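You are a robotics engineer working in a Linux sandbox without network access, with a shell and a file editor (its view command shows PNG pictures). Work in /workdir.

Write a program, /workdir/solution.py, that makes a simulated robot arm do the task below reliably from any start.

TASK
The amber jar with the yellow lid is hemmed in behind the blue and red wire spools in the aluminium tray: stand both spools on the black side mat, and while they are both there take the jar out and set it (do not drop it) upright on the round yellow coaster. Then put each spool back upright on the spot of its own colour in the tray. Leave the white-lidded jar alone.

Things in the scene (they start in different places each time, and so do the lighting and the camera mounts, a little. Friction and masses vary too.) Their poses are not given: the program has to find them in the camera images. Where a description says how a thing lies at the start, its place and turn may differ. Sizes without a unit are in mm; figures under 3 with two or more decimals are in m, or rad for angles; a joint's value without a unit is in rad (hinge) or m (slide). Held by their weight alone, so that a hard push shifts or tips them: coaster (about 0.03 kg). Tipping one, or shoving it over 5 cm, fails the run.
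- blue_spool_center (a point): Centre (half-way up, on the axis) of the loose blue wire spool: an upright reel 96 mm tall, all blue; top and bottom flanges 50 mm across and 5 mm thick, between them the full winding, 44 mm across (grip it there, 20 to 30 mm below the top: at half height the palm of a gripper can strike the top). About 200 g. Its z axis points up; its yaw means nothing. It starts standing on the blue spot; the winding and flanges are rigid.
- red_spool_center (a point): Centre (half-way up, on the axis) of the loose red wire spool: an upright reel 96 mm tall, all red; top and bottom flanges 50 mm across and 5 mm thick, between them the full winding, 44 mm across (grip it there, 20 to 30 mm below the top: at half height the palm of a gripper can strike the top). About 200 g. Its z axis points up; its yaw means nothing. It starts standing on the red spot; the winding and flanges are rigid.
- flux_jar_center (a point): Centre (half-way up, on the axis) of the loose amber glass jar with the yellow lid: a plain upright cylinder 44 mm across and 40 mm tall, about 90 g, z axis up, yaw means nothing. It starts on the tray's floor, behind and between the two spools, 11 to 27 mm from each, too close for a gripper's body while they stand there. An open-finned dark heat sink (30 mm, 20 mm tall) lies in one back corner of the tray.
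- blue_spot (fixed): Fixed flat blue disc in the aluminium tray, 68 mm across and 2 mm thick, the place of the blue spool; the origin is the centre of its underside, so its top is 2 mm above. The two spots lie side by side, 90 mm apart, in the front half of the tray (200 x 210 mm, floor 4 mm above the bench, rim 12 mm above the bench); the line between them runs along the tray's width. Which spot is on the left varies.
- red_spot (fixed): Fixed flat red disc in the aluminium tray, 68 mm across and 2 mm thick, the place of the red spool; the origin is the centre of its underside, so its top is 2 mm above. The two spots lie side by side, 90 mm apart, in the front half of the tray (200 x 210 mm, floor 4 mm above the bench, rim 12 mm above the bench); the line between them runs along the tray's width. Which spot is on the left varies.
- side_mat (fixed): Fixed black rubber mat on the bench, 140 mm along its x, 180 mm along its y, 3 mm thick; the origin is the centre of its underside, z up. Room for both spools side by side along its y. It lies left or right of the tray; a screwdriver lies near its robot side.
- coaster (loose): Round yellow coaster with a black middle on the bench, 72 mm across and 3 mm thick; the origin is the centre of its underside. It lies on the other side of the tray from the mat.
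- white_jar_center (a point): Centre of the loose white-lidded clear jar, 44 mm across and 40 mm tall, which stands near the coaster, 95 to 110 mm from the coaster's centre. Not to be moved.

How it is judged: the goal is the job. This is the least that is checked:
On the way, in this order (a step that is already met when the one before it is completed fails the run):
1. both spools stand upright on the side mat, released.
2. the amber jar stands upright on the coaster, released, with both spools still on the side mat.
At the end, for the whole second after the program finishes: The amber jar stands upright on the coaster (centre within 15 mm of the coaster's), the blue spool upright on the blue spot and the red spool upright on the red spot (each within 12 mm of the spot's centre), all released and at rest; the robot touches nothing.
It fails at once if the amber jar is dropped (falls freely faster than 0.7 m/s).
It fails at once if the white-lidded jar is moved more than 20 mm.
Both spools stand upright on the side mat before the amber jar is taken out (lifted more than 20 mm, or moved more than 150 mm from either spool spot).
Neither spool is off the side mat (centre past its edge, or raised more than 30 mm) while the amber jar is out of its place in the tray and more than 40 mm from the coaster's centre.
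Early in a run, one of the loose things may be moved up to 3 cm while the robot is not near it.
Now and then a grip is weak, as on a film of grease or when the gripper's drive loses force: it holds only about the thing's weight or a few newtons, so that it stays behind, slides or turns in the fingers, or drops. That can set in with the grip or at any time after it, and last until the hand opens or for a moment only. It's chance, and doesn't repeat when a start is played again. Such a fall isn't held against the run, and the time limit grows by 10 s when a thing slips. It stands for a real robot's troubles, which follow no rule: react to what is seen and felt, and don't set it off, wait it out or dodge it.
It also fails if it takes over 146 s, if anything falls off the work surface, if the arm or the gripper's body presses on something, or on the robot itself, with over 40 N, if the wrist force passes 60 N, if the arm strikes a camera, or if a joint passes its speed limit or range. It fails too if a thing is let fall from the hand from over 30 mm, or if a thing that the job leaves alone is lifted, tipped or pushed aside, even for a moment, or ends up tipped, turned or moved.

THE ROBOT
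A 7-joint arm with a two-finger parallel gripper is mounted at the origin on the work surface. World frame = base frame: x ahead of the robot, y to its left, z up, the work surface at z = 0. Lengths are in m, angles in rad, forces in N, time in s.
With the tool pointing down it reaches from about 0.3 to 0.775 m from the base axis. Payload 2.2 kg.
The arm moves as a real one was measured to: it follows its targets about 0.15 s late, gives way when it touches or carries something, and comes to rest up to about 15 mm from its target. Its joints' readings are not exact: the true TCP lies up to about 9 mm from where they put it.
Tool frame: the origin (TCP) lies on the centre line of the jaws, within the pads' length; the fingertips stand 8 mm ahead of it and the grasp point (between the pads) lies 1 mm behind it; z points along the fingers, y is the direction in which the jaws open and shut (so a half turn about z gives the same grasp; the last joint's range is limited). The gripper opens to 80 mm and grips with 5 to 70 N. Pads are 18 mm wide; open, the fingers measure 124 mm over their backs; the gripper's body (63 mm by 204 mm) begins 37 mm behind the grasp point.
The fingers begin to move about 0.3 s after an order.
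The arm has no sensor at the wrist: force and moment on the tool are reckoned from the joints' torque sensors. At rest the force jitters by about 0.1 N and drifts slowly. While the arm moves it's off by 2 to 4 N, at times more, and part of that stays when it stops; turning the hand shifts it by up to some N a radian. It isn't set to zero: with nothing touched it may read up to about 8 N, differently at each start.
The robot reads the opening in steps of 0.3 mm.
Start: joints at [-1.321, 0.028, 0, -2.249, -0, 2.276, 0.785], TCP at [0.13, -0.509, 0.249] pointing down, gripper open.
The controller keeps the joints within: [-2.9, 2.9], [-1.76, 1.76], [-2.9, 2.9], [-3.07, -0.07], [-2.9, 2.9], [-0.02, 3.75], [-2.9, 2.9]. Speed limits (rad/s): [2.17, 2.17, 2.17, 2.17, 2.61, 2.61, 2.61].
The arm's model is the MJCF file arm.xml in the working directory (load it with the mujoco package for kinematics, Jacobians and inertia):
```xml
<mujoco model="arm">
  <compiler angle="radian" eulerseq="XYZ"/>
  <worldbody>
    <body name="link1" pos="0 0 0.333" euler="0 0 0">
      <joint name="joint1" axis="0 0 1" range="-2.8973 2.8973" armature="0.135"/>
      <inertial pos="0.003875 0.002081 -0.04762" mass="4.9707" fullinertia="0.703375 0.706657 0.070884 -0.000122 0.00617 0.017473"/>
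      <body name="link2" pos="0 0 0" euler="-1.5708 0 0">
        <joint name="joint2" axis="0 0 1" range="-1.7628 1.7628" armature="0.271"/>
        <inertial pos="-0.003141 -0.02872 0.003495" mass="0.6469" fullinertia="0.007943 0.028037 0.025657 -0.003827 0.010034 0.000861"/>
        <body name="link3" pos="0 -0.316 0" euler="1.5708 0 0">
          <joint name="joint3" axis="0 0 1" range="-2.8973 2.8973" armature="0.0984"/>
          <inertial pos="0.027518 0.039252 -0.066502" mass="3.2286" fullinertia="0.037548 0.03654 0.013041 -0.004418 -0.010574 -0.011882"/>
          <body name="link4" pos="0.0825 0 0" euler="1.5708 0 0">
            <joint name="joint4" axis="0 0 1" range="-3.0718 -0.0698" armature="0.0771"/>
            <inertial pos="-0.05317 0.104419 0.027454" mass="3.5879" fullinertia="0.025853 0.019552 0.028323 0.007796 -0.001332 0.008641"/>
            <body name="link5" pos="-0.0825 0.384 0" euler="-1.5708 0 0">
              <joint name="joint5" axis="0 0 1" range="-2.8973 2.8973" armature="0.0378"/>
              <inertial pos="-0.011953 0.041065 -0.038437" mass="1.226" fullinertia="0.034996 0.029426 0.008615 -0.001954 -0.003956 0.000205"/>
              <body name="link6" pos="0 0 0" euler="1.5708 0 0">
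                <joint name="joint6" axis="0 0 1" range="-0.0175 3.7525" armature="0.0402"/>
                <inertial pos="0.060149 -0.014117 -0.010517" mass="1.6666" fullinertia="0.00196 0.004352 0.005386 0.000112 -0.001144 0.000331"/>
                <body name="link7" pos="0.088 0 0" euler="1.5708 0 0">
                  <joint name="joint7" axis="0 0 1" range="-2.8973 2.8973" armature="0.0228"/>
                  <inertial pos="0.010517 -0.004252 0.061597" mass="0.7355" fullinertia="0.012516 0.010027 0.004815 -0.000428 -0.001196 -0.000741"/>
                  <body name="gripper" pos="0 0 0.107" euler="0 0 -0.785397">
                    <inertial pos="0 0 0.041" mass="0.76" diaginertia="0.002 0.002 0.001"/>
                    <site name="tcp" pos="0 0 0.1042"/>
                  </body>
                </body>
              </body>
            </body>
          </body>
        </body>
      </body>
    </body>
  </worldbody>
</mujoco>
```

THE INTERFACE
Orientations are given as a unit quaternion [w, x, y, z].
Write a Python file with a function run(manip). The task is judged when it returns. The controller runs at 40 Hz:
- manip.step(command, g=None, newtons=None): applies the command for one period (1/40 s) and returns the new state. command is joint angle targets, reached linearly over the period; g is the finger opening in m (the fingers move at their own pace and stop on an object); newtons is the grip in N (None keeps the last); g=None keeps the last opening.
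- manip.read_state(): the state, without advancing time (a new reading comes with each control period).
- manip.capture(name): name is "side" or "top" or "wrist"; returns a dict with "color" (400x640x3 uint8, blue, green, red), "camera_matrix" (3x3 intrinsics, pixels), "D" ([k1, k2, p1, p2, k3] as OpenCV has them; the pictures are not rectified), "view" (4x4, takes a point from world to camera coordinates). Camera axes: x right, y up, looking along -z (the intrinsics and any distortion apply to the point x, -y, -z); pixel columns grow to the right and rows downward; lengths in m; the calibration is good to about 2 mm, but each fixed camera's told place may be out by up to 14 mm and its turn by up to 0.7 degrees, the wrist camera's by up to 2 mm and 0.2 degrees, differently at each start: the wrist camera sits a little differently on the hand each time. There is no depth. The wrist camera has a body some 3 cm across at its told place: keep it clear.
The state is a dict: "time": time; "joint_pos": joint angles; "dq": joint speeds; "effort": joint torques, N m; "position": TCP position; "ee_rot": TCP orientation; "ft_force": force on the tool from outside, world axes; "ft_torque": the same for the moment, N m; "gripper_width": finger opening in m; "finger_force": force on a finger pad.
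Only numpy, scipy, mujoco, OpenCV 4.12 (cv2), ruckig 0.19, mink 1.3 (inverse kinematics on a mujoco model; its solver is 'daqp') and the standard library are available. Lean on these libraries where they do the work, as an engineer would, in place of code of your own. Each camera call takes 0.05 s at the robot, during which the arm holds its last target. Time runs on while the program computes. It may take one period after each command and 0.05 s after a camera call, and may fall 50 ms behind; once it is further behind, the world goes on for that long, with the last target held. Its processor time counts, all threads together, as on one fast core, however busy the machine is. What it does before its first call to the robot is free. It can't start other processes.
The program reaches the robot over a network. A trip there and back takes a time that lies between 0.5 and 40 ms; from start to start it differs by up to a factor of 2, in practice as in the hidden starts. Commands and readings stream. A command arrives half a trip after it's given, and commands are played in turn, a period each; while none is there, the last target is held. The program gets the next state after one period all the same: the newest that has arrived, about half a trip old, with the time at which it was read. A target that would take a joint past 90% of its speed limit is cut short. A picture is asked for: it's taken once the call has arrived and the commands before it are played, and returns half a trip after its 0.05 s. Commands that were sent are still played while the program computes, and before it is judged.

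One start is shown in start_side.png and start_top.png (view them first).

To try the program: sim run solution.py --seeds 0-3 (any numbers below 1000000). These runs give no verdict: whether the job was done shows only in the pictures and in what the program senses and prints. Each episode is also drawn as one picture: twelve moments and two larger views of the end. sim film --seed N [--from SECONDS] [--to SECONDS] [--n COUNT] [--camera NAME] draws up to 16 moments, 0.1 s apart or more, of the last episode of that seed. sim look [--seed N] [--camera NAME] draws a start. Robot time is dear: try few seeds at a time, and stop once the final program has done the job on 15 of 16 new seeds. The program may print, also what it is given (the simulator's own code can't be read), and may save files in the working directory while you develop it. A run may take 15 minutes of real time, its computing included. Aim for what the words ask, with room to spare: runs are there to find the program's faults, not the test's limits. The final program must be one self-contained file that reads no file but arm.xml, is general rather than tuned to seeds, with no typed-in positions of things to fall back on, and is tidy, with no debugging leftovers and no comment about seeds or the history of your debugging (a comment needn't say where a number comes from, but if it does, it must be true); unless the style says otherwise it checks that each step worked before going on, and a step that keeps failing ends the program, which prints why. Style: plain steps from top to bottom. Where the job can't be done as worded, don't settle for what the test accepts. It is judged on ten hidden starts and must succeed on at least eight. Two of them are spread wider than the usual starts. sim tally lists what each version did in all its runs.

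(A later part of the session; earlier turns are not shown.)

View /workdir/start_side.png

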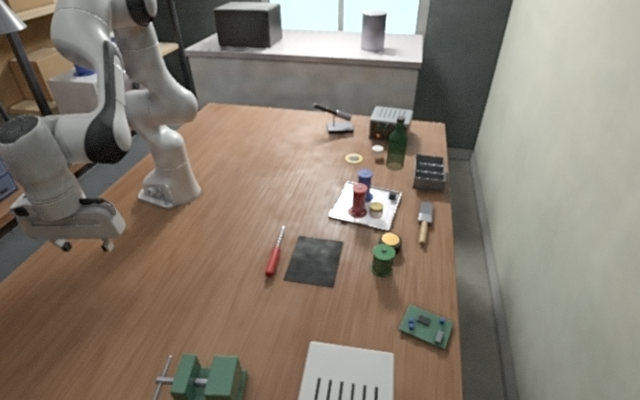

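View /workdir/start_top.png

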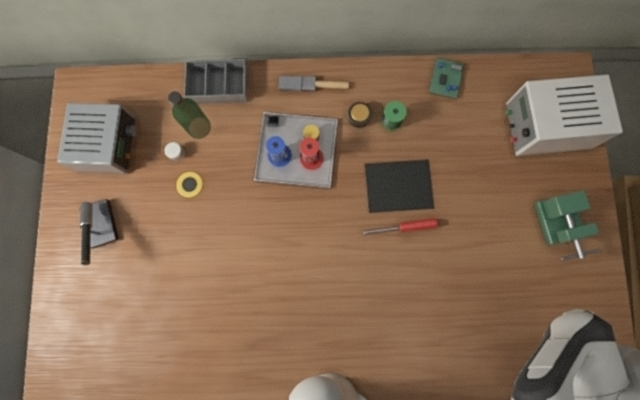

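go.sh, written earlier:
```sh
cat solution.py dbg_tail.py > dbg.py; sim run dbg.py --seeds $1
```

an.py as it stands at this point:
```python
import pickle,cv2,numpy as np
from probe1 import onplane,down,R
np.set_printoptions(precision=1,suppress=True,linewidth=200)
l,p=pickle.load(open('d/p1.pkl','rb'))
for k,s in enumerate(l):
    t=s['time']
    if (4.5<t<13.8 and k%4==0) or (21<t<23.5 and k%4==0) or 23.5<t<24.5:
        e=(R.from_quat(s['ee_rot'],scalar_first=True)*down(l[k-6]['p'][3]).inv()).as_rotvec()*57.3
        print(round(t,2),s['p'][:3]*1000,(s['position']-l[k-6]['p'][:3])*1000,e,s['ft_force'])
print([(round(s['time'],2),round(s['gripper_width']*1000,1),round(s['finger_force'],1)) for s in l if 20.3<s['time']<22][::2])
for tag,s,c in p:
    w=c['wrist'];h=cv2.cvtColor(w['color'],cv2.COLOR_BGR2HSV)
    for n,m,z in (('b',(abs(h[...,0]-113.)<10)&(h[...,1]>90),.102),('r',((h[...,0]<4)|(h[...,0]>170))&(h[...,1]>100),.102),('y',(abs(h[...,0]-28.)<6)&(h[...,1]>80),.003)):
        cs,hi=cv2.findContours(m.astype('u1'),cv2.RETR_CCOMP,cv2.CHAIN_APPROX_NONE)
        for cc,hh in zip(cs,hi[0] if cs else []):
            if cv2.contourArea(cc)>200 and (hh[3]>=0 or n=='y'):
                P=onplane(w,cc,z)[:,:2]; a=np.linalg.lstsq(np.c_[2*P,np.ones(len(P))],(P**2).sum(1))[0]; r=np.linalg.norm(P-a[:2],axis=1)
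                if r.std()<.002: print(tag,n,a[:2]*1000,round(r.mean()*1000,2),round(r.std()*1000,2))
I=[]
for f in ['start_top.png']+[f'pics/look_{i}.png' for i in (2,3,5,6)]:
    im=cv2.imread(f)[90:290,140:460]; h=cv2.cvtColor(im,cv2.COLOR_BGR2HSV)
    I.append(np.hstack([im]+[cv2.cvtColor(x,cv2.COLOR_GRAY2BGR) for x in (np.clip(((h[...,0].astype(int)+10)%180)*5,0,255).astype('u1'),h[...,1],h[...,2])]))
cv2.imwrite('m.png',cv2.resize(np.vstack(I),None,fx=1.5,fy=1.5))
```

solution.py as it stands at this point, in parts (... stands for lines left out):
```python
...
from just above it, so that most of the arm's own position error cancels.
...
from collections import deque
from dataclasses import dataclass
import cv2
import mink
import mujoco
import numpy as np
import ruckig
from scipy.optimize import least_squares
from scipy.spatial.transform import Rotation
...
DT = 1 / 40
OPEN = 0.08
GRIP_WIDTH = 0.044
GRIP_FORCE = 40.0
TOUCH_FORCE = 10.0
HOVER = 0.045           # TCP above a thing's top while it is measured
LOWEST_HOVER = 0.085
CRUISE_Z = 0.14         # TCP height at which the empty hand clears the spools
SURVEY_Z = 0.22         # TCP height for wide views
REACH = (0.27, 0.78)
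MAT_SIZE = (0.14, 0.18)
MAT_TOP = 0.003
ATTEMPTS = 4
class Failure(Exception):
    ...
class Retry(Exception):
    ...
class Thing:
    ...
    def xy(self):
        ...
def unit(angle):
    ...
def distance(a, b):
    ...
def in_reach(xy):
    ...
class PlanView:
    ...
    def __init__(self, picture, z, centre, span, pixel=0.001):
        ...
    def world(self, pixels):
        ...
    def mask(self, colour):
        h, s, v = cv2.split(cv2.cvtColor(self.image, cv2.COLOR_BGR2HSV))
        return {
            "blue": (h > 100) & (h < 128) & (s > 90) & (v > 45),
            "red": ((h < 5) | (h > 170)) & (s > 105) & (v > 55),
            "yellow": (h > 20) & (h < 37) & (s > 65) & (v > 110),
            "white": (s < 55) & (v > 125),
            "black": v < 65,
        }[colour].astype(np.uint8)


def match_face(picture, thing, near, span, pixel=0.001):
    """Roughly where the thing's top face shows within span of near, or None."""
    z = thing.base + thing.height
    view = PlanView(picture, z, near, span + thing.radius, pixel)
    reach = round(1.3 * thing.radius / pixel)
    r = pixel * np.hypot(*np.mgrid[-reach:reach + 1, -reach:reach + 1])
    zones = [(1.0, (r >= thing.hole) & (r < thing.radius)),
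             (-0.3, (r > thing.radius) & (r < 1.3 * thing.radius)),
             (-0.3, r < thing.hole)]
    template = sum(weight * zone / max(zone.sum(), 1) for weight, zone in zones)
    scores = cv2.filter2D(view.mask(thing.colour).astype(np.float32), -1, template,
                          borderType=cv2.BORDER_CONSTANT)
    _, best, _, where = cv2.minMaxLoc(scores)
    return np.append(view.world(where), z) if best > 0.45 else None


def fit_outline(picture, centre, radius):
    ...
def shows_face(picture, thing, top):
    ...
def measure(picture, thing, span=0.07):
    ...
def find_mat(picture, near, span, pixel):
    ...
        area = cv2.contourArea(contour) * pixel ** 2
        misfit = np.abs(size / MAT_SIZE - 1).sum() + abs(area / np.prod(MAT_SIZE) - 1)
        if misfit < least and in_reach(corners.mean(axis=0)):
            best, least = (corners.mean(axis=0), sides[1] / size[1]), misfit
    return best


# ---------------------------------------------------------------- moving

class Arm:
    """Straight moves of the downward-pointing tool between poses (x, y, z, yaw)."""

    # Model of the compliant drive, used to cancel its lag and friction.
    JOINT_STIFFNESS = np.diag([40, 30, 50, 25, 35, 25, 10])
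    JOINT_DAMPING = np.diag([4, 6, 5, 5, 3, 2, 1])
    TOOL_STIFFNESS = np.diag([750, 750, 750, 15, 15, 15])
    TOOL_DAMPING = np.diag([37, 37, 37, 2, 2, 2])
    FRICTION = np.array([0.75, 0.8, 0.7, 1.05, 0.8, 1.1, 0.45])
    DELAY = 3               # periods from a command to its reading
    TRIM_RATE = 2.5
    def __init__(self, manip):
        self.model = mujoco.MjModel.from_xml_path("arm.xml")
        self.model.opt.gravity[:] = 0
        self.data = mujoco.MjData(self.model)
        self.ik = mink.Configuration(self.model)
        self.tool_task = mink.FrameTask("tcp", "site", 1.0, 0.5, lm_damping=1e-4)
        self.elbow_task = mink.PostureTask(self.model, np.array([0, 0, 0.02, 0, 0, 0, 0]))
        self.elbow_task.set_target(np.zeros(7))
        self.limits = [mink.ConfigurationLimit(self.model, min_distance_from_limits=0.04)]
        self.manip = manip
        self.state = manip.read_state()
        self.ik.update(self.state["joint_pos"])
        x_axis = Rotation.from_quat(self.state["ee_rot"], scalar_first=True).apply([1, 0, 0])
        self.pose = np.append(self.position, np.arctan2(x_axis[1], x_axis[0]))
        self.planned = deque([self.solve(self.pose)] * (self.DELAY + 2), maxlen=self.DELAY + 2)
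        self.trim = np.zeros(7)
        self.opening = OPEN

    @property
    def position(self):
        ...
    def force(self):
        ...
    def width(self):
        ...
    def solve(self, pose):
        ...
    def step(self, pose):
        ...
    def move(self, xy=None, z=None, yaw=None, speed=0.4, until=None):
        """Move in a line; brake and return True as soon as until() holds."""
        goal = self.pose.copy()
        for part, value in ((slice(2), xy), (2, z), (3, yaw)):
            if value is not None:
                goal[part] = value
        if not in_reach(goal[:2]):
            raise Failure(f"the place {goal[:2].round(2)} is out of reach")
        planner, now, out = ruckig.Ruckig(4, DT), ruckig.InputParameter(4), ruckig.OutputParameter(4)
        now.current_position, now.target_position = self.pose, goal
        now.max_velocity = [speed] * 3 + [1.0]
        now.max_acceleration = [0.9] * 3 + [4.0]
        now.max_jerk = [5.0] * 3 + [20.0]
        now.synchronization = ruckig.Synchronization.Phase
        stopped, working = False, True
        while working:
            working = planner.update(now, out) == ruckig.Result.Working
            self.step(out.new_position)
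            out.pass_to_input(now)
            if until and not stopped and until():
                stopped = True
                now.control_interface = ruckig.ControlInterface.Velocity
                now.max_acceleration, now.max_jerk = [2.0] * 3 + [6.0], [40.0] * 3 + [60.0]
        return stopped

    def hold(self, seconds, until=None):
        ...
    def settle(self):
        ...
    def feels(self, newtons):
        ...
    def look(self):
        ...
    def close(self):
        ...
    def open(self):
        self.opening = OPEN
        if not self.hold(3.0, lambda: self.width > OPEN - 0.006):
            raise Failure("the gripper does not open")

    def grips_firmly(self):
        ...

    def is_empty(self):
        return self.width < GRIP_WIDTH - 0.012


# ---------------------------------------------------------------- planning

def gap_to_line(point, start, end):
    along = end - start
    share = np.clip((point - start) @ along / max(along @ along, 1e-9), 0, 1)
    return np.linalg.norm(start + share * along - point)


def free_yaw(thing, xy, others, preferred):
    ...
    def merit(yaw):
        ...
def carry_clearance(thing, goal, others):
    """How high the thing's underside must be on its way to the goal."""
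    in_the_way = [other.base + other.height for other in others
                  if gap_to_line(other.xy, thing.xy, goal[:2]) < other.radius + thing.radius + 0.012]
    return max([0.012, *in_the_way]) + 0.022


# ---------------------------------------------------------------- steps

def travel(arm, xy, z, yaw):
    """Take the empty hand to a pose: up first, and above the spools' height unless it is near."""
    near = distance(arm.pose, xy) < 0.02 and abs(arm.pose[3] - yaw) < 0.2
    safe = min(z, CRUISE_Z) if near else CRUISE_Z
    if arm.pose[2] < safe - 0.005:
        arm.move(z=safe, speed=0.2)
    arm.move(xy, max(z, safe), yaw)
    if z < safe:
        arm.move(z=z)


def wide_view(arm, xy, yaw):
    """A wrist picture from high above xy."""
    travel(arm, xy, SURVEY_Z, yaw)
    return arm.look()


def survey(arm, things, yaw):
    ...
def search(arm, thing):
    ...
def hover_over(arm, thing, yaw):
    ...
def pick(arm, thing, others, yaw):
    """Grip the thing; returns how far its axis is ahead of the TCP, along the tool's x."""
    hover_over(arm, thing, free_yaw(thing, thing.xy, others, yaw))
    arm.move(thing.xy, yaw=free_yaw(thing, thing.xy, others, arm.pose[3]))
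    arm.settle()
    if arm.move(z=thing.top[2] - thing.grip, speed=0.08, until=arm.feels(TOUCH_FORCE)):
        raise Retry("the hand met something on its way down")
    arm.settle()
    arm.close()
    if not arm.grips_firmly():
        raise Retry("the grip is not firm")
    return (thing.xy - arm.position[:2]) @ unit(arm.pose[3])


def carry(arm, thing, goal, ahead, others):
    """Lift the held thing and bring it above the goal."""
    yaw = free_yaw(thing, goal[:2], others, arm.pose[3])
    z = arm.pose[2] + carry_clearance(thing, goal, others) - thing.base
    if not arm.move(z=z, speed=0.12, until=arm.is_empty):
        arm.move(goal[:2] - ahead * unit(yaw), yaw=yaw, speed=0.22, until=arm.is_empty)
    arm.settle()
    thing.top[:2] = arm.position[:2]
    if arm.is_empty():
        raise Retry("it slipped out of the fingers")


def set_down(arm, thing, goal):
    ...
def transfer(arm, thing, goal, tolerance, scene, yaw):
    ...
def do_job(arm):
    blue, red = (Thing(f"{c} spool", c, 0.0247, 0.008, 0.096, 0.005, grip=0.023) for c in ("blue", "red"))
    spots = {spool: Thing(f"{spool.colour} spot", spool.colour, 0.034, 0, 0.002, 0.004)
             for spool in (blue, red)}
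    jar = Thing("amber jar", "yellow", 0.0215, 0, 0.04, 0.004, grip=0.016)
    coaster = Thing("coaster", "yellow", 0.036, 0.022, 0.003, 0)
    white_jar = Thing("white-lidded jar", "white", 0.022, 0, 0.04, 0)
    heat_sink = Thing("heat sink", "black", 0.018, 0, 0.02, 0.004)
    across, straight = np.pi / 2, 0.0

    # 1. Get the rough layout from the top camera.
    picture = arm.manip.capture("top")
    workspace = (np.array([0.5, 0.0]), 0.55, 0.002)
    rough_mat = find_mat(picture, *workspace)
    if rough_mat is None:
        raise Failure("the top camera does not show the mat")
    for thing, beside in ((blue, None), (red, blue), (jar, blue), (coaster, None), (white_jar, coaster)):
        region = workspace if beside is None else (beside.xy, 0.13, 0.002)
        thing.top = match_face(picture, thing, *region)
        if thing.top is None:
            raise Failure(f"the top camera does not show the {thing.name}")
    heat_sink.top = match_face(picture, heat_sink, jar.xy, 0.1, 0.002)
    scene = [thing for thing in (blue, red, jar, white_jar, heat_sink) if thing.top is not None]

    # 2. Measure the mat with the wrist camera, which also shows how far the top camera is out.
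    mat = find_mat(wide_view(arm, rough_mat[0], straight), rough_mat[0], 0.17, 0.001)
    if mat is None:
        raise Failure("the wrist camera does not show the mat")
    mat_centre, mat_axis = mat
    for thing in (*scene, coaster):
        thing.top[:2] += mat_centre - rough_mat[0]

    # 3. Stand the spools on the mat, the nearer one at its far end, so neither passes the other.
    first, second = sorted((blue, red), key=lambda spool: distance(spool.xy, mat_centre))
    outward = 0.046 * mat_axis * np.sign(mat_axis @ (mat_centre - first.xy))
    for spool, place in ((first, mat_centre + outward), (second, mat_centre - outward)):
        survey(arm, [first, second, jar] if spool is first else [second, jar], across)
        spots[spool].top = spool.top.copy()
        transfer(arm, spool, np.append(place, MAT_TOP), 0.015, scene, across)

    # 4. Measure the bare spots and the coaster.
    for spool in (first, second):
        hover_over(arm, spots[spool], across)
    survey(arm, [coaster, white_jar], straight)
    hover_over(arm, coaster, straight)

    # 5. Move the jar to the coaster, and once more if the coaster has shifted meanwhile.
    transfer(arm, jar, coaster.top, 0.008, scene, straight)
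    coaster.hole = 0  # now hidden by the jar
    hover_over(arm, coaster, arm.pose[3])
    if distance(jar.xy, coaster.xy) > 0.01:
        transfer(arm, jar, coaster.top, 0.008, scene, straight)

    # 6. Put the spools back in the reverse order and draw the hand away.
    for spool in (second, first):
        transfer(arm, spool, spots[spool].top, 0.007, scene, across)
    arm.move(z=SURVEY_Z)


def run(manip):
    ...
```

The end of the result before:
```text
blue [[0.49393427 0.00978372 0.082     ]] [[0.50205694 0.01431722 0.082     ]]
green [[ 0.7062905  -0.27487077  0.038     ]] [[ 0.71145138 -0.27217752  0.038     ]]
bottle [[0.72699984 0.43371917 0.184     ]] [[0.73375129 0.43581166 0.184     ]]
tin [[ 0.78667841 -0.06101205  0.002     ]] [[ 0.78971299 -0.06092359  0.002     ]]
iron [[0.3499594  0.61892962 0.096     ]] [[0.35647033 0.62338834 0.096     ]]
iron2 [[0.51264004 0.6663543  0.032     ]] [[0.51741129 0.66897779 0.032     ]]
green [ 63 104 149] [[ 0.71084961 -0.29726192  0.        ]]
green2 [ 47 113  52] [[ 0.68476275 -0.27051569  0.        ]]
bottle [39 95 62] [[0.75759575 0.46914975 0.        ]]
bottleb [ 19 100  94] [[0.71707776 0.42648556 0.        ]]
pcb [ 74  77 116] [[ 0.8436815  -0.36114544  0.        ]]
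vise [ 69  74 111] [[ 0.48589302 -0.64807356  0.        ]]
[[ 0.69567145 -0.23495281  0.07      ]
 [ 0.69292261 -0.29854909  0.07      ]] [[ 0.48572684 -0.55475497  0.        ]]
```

```bash
cd /workdir; cat > ed.py <<'E'
s=open('solution.py').read()
def rep(a,b):
    global s
    assert s.count(a)==1,a
    s=s.replace(a,b)
def between(a,b,new):
    global s
    i=s.index(a);j=s.index(b,i);s=s[:i]+new+s[j:]
def save(): open('solution.py','w').write(s)
E
python - <<'E'
from ed import *
rep('(h > 20) & (h < 37) & (s > 65) & (v > 110),','(h > 16) & (h < 37) & (s > 65) & (v > 90),\n            "green": (h > 32) & (h < 90) & (s > 55) & (v > 40),')
rep('''    _, best, _, where = cv2.minMaxLoc(scores)
    return np.append(view.world(where), z) if best > 0.45 else None
''','''    away = np.hypot(*(pixel * np.indices(scores.shape) - span - thing.radius))
    column, row = cv2.minMaxLoc(scores - 0.4 * away)[3]  # of two alike, the nearer
    return np.append(view.world((column, row)), z) if scores[row, column] > 0.45 else None
''')
rep('''# ---------------------------------------------------------------- moving''','''def find_clutter(picture, near, span):
    """Posts covering the green things on the bench (bottle, vise, spare spool), taken as tall."""
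    view = PlanView(picture, 0.06, near, span, 0.004)
    mask = cv2.morphologyEx(view.mask("green"), cv2.MORPH_OPEN, np.ones((5, 5)))
    return [Thing("clutter", "green", 0.022, 0, 0.21, 0, top=np.append(view.world(5 * cell), 0.21))
            for cell in np.argwhere(mask[::5, ::5].T)]


# ---------------------------------------------------------------- moving''')
rep('''        self.opening = OPEN

    @property''','''        self.opening = OPEN
        self.clutter = []   # things too tall to pass over

    @property''')
rep('''        now.max_velocity = [speed] * 3 + [1.0]
''','''        way = np.abs(goal - self.pose)[:3] + 1e-9
        now.max_velocity = [speed * way.max() / np.linalg.norm(way)] * 3 + [1.0]
''')
between("def gap_to_line","# ---------------------------------------------------------------- steps",'''def gap_to_line(points, start, end):
    along = end - start
    share = np.clip((points - start) @ along / max(along @ along, 1e-9), 0, 1)
    return np.linalg.norm(start + share[:, None] * along - points, axis=1)


def as_posts(things):
    """Places, radii and top heights."""
    posts = np.reshape([[*t.xy, t.radius, t.base + t.height] for t in things], (-1, 4))
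    return posts[:, :2], posts[:, 2], posts[:, 3]


def free_yaw(thing, xy, others, preferred):
    """The yaw nearest the preferred one that keeps the open hand clear of the others at xy."""
    places, radii, tops = as_posts(others)
    above_tcp = tops - (thing.base + thing.height - thing.grip)

    def merit(yaw):
        jaws, ahead = unit(yaw + np.pi / 2), unit(yaw)
        # Fingers, body and camera as level capsules: ends, radius, underside above the TCP.
        parts = [(-0.05 * jaws, 0.05 * jaws, 0.014, -0.008),
                 (-0.08 * jaws, 0.08 * jaws, 0.035, 0.038),
                 (0.03 * ahead, 0.07 * ahead, 0.022, 0.062)]
        room = 0.025
        for start, end, radius, underside in parts:
            gaps = gap_to_line(places - xy, start, end) - radius - radii
            room = gaps[above_tcp > underside - 0.008].min(initial=room)
        return room - 0.008 * abs(yaw - preferred)

    return max(np.arctan2(xy[1], xy[0]) + np.radians(np.arange(-90, 166, 5)), key=merit)


def route(start, end, places, gaps):
    """Waypoints to the end, bending once if that helps to keep the given gaps from the places."""
    gaps = np.min([gaps, gap_to_line(places, start, start), gap_to_line(places, end, end)], axis=0)

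    def cost(via):
        kept = np.minimum(gap_to_line(places, start, via), gap_to_line(places, via, end))
        return distance(start, via) + distance(via, end) + 20 * (gaps - kept).max(initial=0)

    vias = [point + reach * unit(angle) for point in (start, (start + end) / 2, end)
            for reach in (0.05, 0.1) for angle in np.radians(np.arange(0, 360, 20))]
    via = min(filter(in_reach, vias), key=cost, default=end)
    return [via, end] if cost(via) + 0.05 < cost(end) else [end]


def plan_carry(thing, end, others):
    """Waypoints for the held thing and the height of its underside: round things, else over."""
    places, radii, tops = as_posts(others)
    low, margin, tcp = 0.034, 0.02, thing.height - thing.grip
    # The thing, the fingers and the gripper's body: swept radius, height above the underside.
    parts = [(thing.radius, 0), (0.046, tcp - 0.008), (0.107, tcp + 0.038)]
    gaps = np.max([(radii + reach + 0.02) * (tops + margin > low + above) for reach, above in parts], axis=0)
    path = route(thing.xy, end, places, gaps)
    kept = np.min([gap_to_line(places, a, b) for a, b in zip([thing.xy, *path], path)], axis=0)
    for reach, above in parts:
        crossed = (kept < radii + reach + 0.008) & (tops < CRUISE_Z)
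        low = (tops[crossed] + margin - above).max(initial=low)
    return path, low


''')
rep('''    arm.move(xy, max(z, safe), yaw)
''','''    places, radii, _ = as_posts(arm.clutter)
    follow(arm, route(arm.pose[:2], xy, places, radii + 0.115), max(z, safe), yaw)
''')
rep('''def travel(''','''def follow(arm, path, z, yaw, **options):
    """Move through the waypoints, turning evenly; True if the move was broken off."""
    covered = np.cumsum(np.linalg.norm(np.diff([arm.pose[:2], *path], axis=0), axis=1) + 1e-9)
    yaws = arm.pose[3] + (yaw - arm.pose[3]) * covered / covered[-1]
    return any(arm.move(xy, z, turn, **options) for xy, turn in zip(path, yaws))


def travel(''')
between("    z = arm.pose[2] + carry_clearance","    arm.settle()",'''    path, clearance = plan_carry(thing, goal[:2] - ahead * unit(yaw), others)
    z = arm.pose[2] + clearance - thing.base
    if not arm.move(z=z, speed=0.12, until=arm.is_empty):
        follow(arm, path, z, yaw, speed=0.25, until=arm.is_empty)
''')
between("    for thing, beside in","    heat_sink.top =",'''    for thing in (blue, coaster):
        locate(picture, thing, middle, 0.6)
    locate(picture, red, blue.xy, 0.13)
    locate(picture, jar, (blue.xy + red.xy) / 2, 0.105)
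    locate(picture, white_jar, coaster.xy, 0.13)
''')
rep('''    workspace = (np.array([0.5, 0.0]), 0.55, 0.002)
    rough_mat = find_mat(picture, *workspace)''','''    middle = np.array([np.mean(REACH), 0])
    rough_mat = find_mat(picture, middle, 0.65, 0.002)''')
rep('''if thing.top is not None]
''','''if thing.top is not None]
    arm.clutter = [post for post in find_clutter(picture, middle, 0.65)
                   if min(distance(post.xy, xy) for xy in (rough_mat[0], jar.xy, coaster.xy)) > 0.08]
    scene += arm.clutter
''')
rep('''def wide_view(''','''def locate(picture, thing, near, span):
    """Take the thing's rough place from the top camera's picture."""
    thing.top = match_face(picture, thing, near, span, 0.002)
    if thing.top is None:
        raise Failure(f"the top camera does not show the {thing.name}")


def wide_view(''')
save()
E
cat > off6.py <<'E'
from solution import *
import pickle,time
l,p=pickle.load(open('d/p1.pkl','rb'));c=dict(p[0][2]['top']);I=[]
for f in [l.split()[1] for l in open('looks.txt')]+['start_top.png']+[f'pics/look_{i}.png' for i in (4,5,6)]:
    c['color']=cv2.imread(f);mid=np.array([.525,0])
    T=[Thing("b","blue",.0247,.008,.096,.005),Thing("r","red",.0247,.008,.096,.005),Thing("j","yellow",.0215,0,.04,.004,.016),Thing("c","yellow",.036,.022,.003,0),Thing("w","white",.022,0,.04,0),Thing("h","black",.018,0,.02,.004)]
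    b,r,j,co,w,h=T;m=find_mat(c,mid,.65,.002)
    try: locate(c,b,mid,.6);locate(c,co,mid,.6);locate(c,r,b.xy,.13);locate(c,j,(b.xy+r.xy)/2,.105);locate(c,w,co.xy,.13);locate(c,h,j.xy,.1)
    except Failure as e: print(f,e)
    K=find_clutter(c,mid,.65);v=PlanView(c,.02,mid,.65,.0025);im=v.image;px=lambda xy:tuple(((xy-v.corner)/v.pixel).round().astype(int).tolist())
    for t in T+K:
        if t.top is not None: cv2.circle(im,px(t.xy),int(t.radius/v.pixel),(255,0,255) if t in K else (255,255,0))
    cv2.line(im,px(m[0]-.046*m[1]),px(m[0]+.046*m[1]),(255,255,0),2)
    t0=time.time();path,low=plan_carry(j,co.xy,[t for t in [w,h]+K if t.top is not None]);print(len(path),low,round(time.time()-t0,3),end='; ')
    cv2.polylines(im,[np.array([px(x) for x in [j.xy,*path]])],0,(255,255,255))
    I.append(im[20:-20,140:420].transpose(1,0,2)[::-1,::-1])
cv2.imwrite('m.png',np.vstack([np.hstack(I[k:k+4]) for k in range(0,20,4)]))
E
python off6.py
```

View /workdir/m.png

```text
1 0.034 0.013; 2 0.034 0.014; 2 0.034 0.013; 1 0.034 0.014; 1 0.034 0.013; 2 0.034 0.014; 2 0.034 0.013; 2 0.034 0.013; 1 0.034 0.013; 1 0.034 0.014; 1 0.034 0.014; 1 0.034 0.014; 1 0.034 0.013; 1 0.034 0.013; 2 0.034 0.012; 2 0.034 0.013; 1 0.034 0.012; 1 0.034 0.013; 2 0.034 0.013; pics/look_6.png the top camera does not show the h
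2 0.034 0.013;
```

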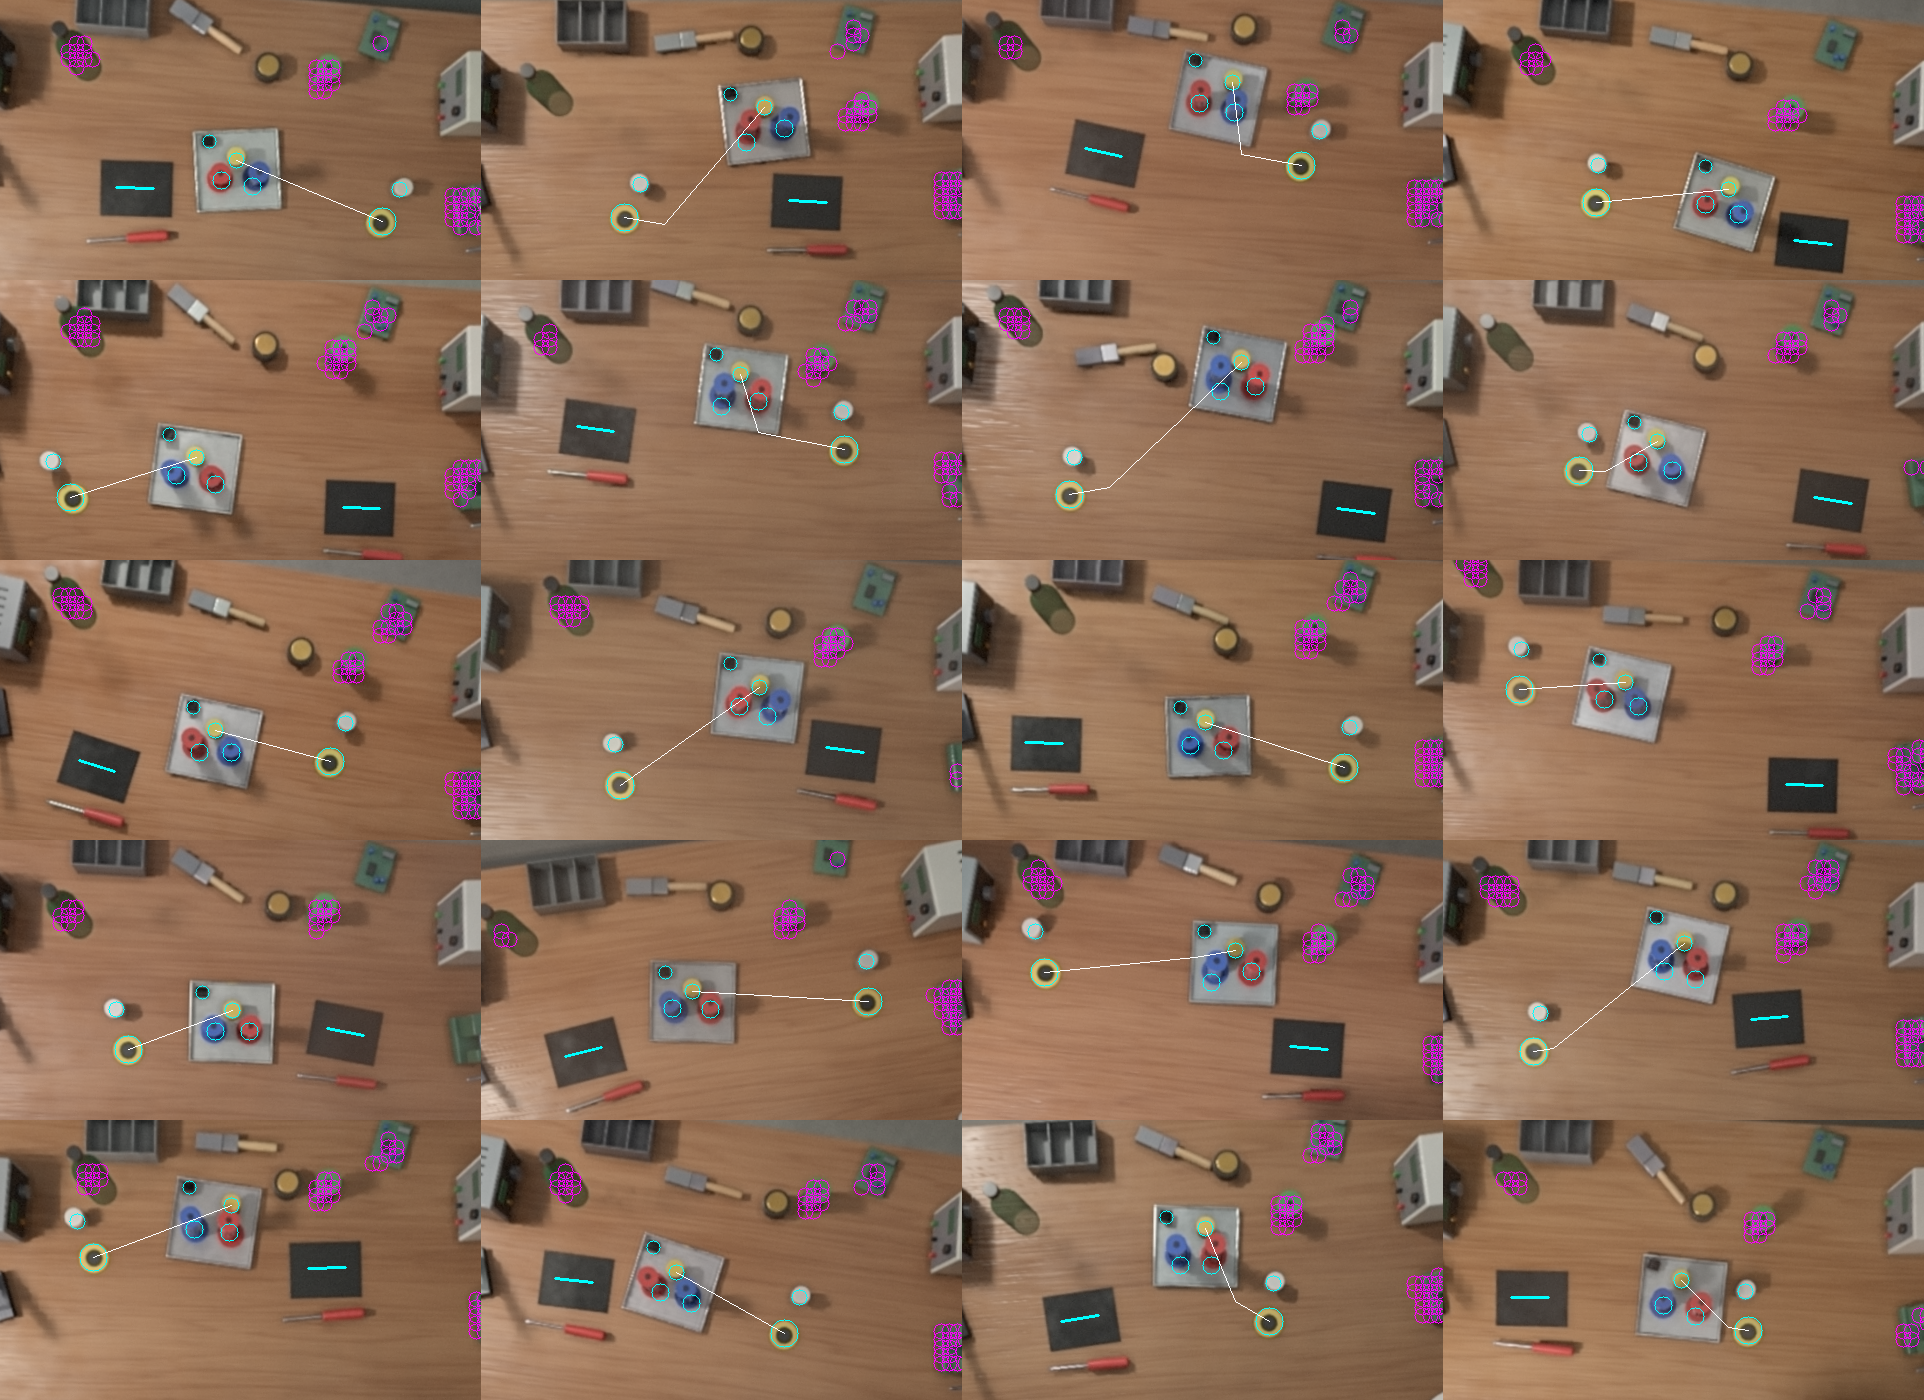

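```bash
cd /workdir; python - <<'E'
from ed import *
rep('(h > 32) & (h < 90) & (s > 55) & (v > 40)','(h > np.where(v < 120, 20, 33)) & (h < 90) & (s > 50) & (v > 35)')
rep('v < 65,','v < 80,')
rep('coaster.xy)) > 0.08]','coaster.xy)) > 0.11]')
between("    for thing in (blue, coaster):","    locate(picture, jar",'''    for thing in (spots[blue], coaster):
        locate(picture, thing, middle, 0.6)
    locate(picture, spots[red], spots[blue].xy, 0.12)
    for spool, spot in spots.items():
        spool.top = spot.top + [0, 0, spool.height]
''')
rep("        spots[spool].top = spool.top.copy()\n","")
rep("(*scene, coaster):","(*scene, *spots.values(), coaster):")
save()
E
sed -i 's/"blue",.0247,.008,.096,.005/"blue",.034,0,.002,.004/; s/"red",.0247,.008,.096,.005/"red",.034,0,.002,.004/' off6.py; python off6.py; echo; sh go.sh 4,9,10,11,13,14
```

View /workdir/m.png

```text
1 0.034 0.013; 2 0.034 0.013; 2 0.034 0.013; 1 0.034 0.014; 1 0.034 0.014; 2 0.034 0.015; 2 0.034 0.013; 2 0.034 0.013; 1 0.034 0.013; 1 0.034 0.013; 1 0.034 0.013; 1 0.034 0.012; 1 0.034 0.012; /workdir/pics/look_21.png the top camera does not show the b

seed 4: ran (76.48 s, 0.33 s of it while the program computed)
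  peaks (forces smoothed over 0.04 s; joint_speed as a share of its limit): {'wrist_N': 10.28, 'joint_speed': 0.57}
  printed:
    17.3 transfer red spool None top [497.6 407.3 103.6] tcp [496.5 407.2 142.6] yaw 89 w 79.9 err [1.2 0.6]
    30.3 transfer blue spool None top [499.7 315.5 103.2] tcp [497.7 314.7 143.1] yaw 87 w 79.9 err [1.9 0.7]
    51.7 transfer amber jar None top [ 427.5 -189.2   42.8] tcp [ 426.8 -187.2   90.5] yaw 1 w 79.9 err [ 0.5 -2. ]
    63.8 transfer blue spool None top [496.9  72.7 103.9] tcp [496.4  74.6 150.1] yaw 94 w 79.9 err [ 0.3 -1.6]
    74.1 transfer red spool None top [512.2 162.4 104.8] tcp [512.1 163.8 149.8] yaw 88 w 79.9 err [ 0.4 -0.9]
    Done.
    log 5649
seed 9: ran (74.13 s, 0.17 s of it while the program computed)
  peaks (forces smoothed over 0.04 s; joint_speed as a share of its limit): {'wrist_N': 13.18, 'joint_speed': 0.74}
  printed:
    14.7 transfer blue spool None top [ 433.2 -294.6  105.1] tcp [ 432.6 -296.4  142.5] yaw 91 w 79.9 err [1.4 1. ]
    26.7 transfer red spool None top [ 435.9 -203.   105. ] tcp [ 435.4 -203.2  141.7] yaw 90 w 79.9 err [-0.5  0.6]
    49.3 transfer amber jar None top [396.6 225.7  45.9] tcp [393.8 227.2  91.3] yaw 20 w 79.9 err [ 3.  -1.6]
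    61.1 transfer red spool None top [618.5 -94.  108.2] tcp [618.2 -93.7 151.8] yaw 91 w 79.9 err [ 1.1 -1.1]
    71.8 transfer blue spool None top [ 627.5 -184.5  107.8] tcp [ 626.3 -183.8  151.8] yaw 89 w 79.9 err [ 1.  -1.4]
    Done.
    log 41431
seed 10: ran (80.32 s, 0.26 s of it while the program computed)
  peaks (forces smoothed over 0.04 s; joint_speed as a share of its limit): {'wrist_N': 12.2, 'joint_speed': 0.61}
  printed:
    15.8 transfer red spool None top [526.3 262.6 104.5] tcp [525.8 262.8 144.3] yaw 87 w 79.9 err [1.2 0.3]
    28.8 transfer blue spool None top [513.5 171.8 104. ] tcp [512.5 171.  143.2] yaw 88 w 79.9 err [0.5 0.8]
    53.3 transfer amber jar None top [ 517.1 -285.9   46. ] tcp [ 516.  -285.4   92.3] yaw 31 w 79.9 err [ 1.1 -0.4]
    66.3 transfer blue spool None top [ 645.  -107.1  106.3] tcp [ 648.  -104.3  152.6] yaw 91 w 79.9 err [-1.5 -2.4]
    78.0 transfer red spool None top [659.1 -16.6 106.8] tcp [660.2 -14.4 151.4] yaw 94 w 79.9 err [-0.6 -1.5]
    Done.
    odd grip 3 [(62.62, 43.3, 30.0), (62.64, 43.6, 16.7), (62.67, 43.6, 13.7)]
    log 75181
seed 11: ran (76.59 s, 0.24 s of it while the program computed)
  peaks (forces smoothed over 0.04 s; joint_speed as a share of its limit): {'wrist_N': 12.3, 'joint_speed': 0.73}
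  printed:
    15.3 transfer blue spool None top [ 359.7 -407.6  103.7] tcp [ 357.8 -408.3  142.5] yaw 91 w 79.9 err [1.2 1.9]
    27.9 transfer red spool None top [ 360.1 -316.2  103.8] tcp [ 358.5 -317.3  143.6] yaw 88 w 79.9 err [1.6 1.3]
    50.5 transfer amber jar None top [410.8 209.5  44.5] tcp [407.8 210.7  91.5] yaw 22 w 79.9 err [ 2.4 -1.4]
    63.3 transfer red spool None top [436.2 -74.8 104.9] tcp [435.5 -74.1 148.7] yaw 90 w 79.9 err [ 0.2 -1.6]
    74.2 transfer blue spool None top [ 419.4 -165.1  104.7] tcp [ 417.9 -163.6  151.2] yaw 94 w 79.9 err [ 1.  -2.4]
    Done.
    log 60108
seed 13: ran (82.25 s, 0.23 s of it while the program computed)
  peaks (forces smoothed over 0.04 s; joint_speed as a share of its limit): {'wrist_N': 12.92, 'joint_speed': 0.54}
  printed:
    17.6 transfer blue spool None top [553.7 340.9 105.5] tcp [552.7 339.6 144.5] yaw 87 w 79.9 err [0.2 0.3]
    30.6 transfer red spool None top [544.4 247.9 105.4] tcp [543.8 249.3 143.1] yaw 90 w 79.9 err [ 0.9 -1.3]
    55.3 transfer amber jar None top [ 510.8 -338.    48.3] tcp [ 509.3 -335.1   94.1] yaw 12 w 79.9 err [ 1.5 -2.9]
    68.4 transfer red spool None top [ 634.5 -109.3  108.4] tcp [ 635.  -109.4  152. ] yaw 90 w 79.9 err [-0.5  0. ]
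    80.0 transfer blue spool None top [644.2 -18.5 108.5] tcp [643.1 -17.9 152.4] yaw 93 w 79.9 err [-0.1 -0.2]
    Done.
    odd grip 175 [(10.18, 43.6, 12.0), (10.7, 43.6, 12.0), (11.22, 43.6, 12.0), (11.75, 43.6, 12.0), (12.28, 43.6, 12.0), (12.86, 43.6, 12.0), (13.38, 43.6, 12.0), (13.91, 43.6, 12.0), (14.43, 43.6, 12.0)]
    log 38261
seed 14: ran (83.83 s, 0.31 s of it while the program computed)
  peaks (forces smoothed over 0.04 s; joint_speed as a share of its limit): {'wrist_N': 9.74, 'joint_speed': 0.69}
  printed:
    16.6 transfer red spool None top [ 354.9 -478.5  106.1] tcp [ 353.9 -480.7  142.2] yaw 91 w 79.9 err [0.6 2.6]
    30.3 transfer blue spool None top [ 358.7 -387.2  105.1] tcp [ 359.4 -388.9  142.8] yaw 88 w 79.9 err [-0.8  2.1]
    54.7 transfer amber jar None top [362.8 299.6  46.5] tcp [358.3 299.7  92.5] yaw 20 w 79.9 err [ 3.5 -0.9]
    69.0 transfer blue spool None top [674.2 -64.4 107.8] tcp [673.3 -63.2 154.4] yaw 90 w 79.9 err [ 0.4 -1.5]
    81.5 transfer red spool None top [ 662.6 -153.8  108.1] tcp [ 662.1 -153.4  153.5] yaw 92 w 79.9 err [ 0.2 -0.4]
    Done.
    odd grip 296 [(26.02, 43.6, 30.3), (27.0, 43.6, 27.8), (27.93, 43.6, 27.8), (74.28, 43.9, 5.8), (75.21, 43.9, 5.8), (76.13, 43.9, 5.8), (77.12, 43.9, 5.8), (78.04, 43.9, 5.4)]
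    log 5123
seed 4 drawn, picture: /workdir/pics/film_16_4.png
seed 9 drawn, picture: /workdir/pics/film_16_9.png
seed 10 drawn, picture: /workdir/pics/film_16_10.png
seed 11 drawn, picture: /workdir/pics/film_16_11.png
seed 13 drawn, picture: /workdir/pics/film_16_13.png
seed 14 drawn, picture: /workdir/pics/film_16_14.png
6 run
Traceback (most recent call last):
  File "/workdir/off6.py", line 14, in <module>
    t0=time.time();path,low=plan_carry(j,co.xy,[t for t in [w,h]+K if t.top is not None]);print(len(path),low,round(time.time()-t0,3),end='; ')
                                         ^^^^^
  File "/workdir/solution.py", line 56, in xy
    return self.top[:2]
           ~~~~~~~~^^^^
TypeError: 'NoneType' object is not subscriptable
```

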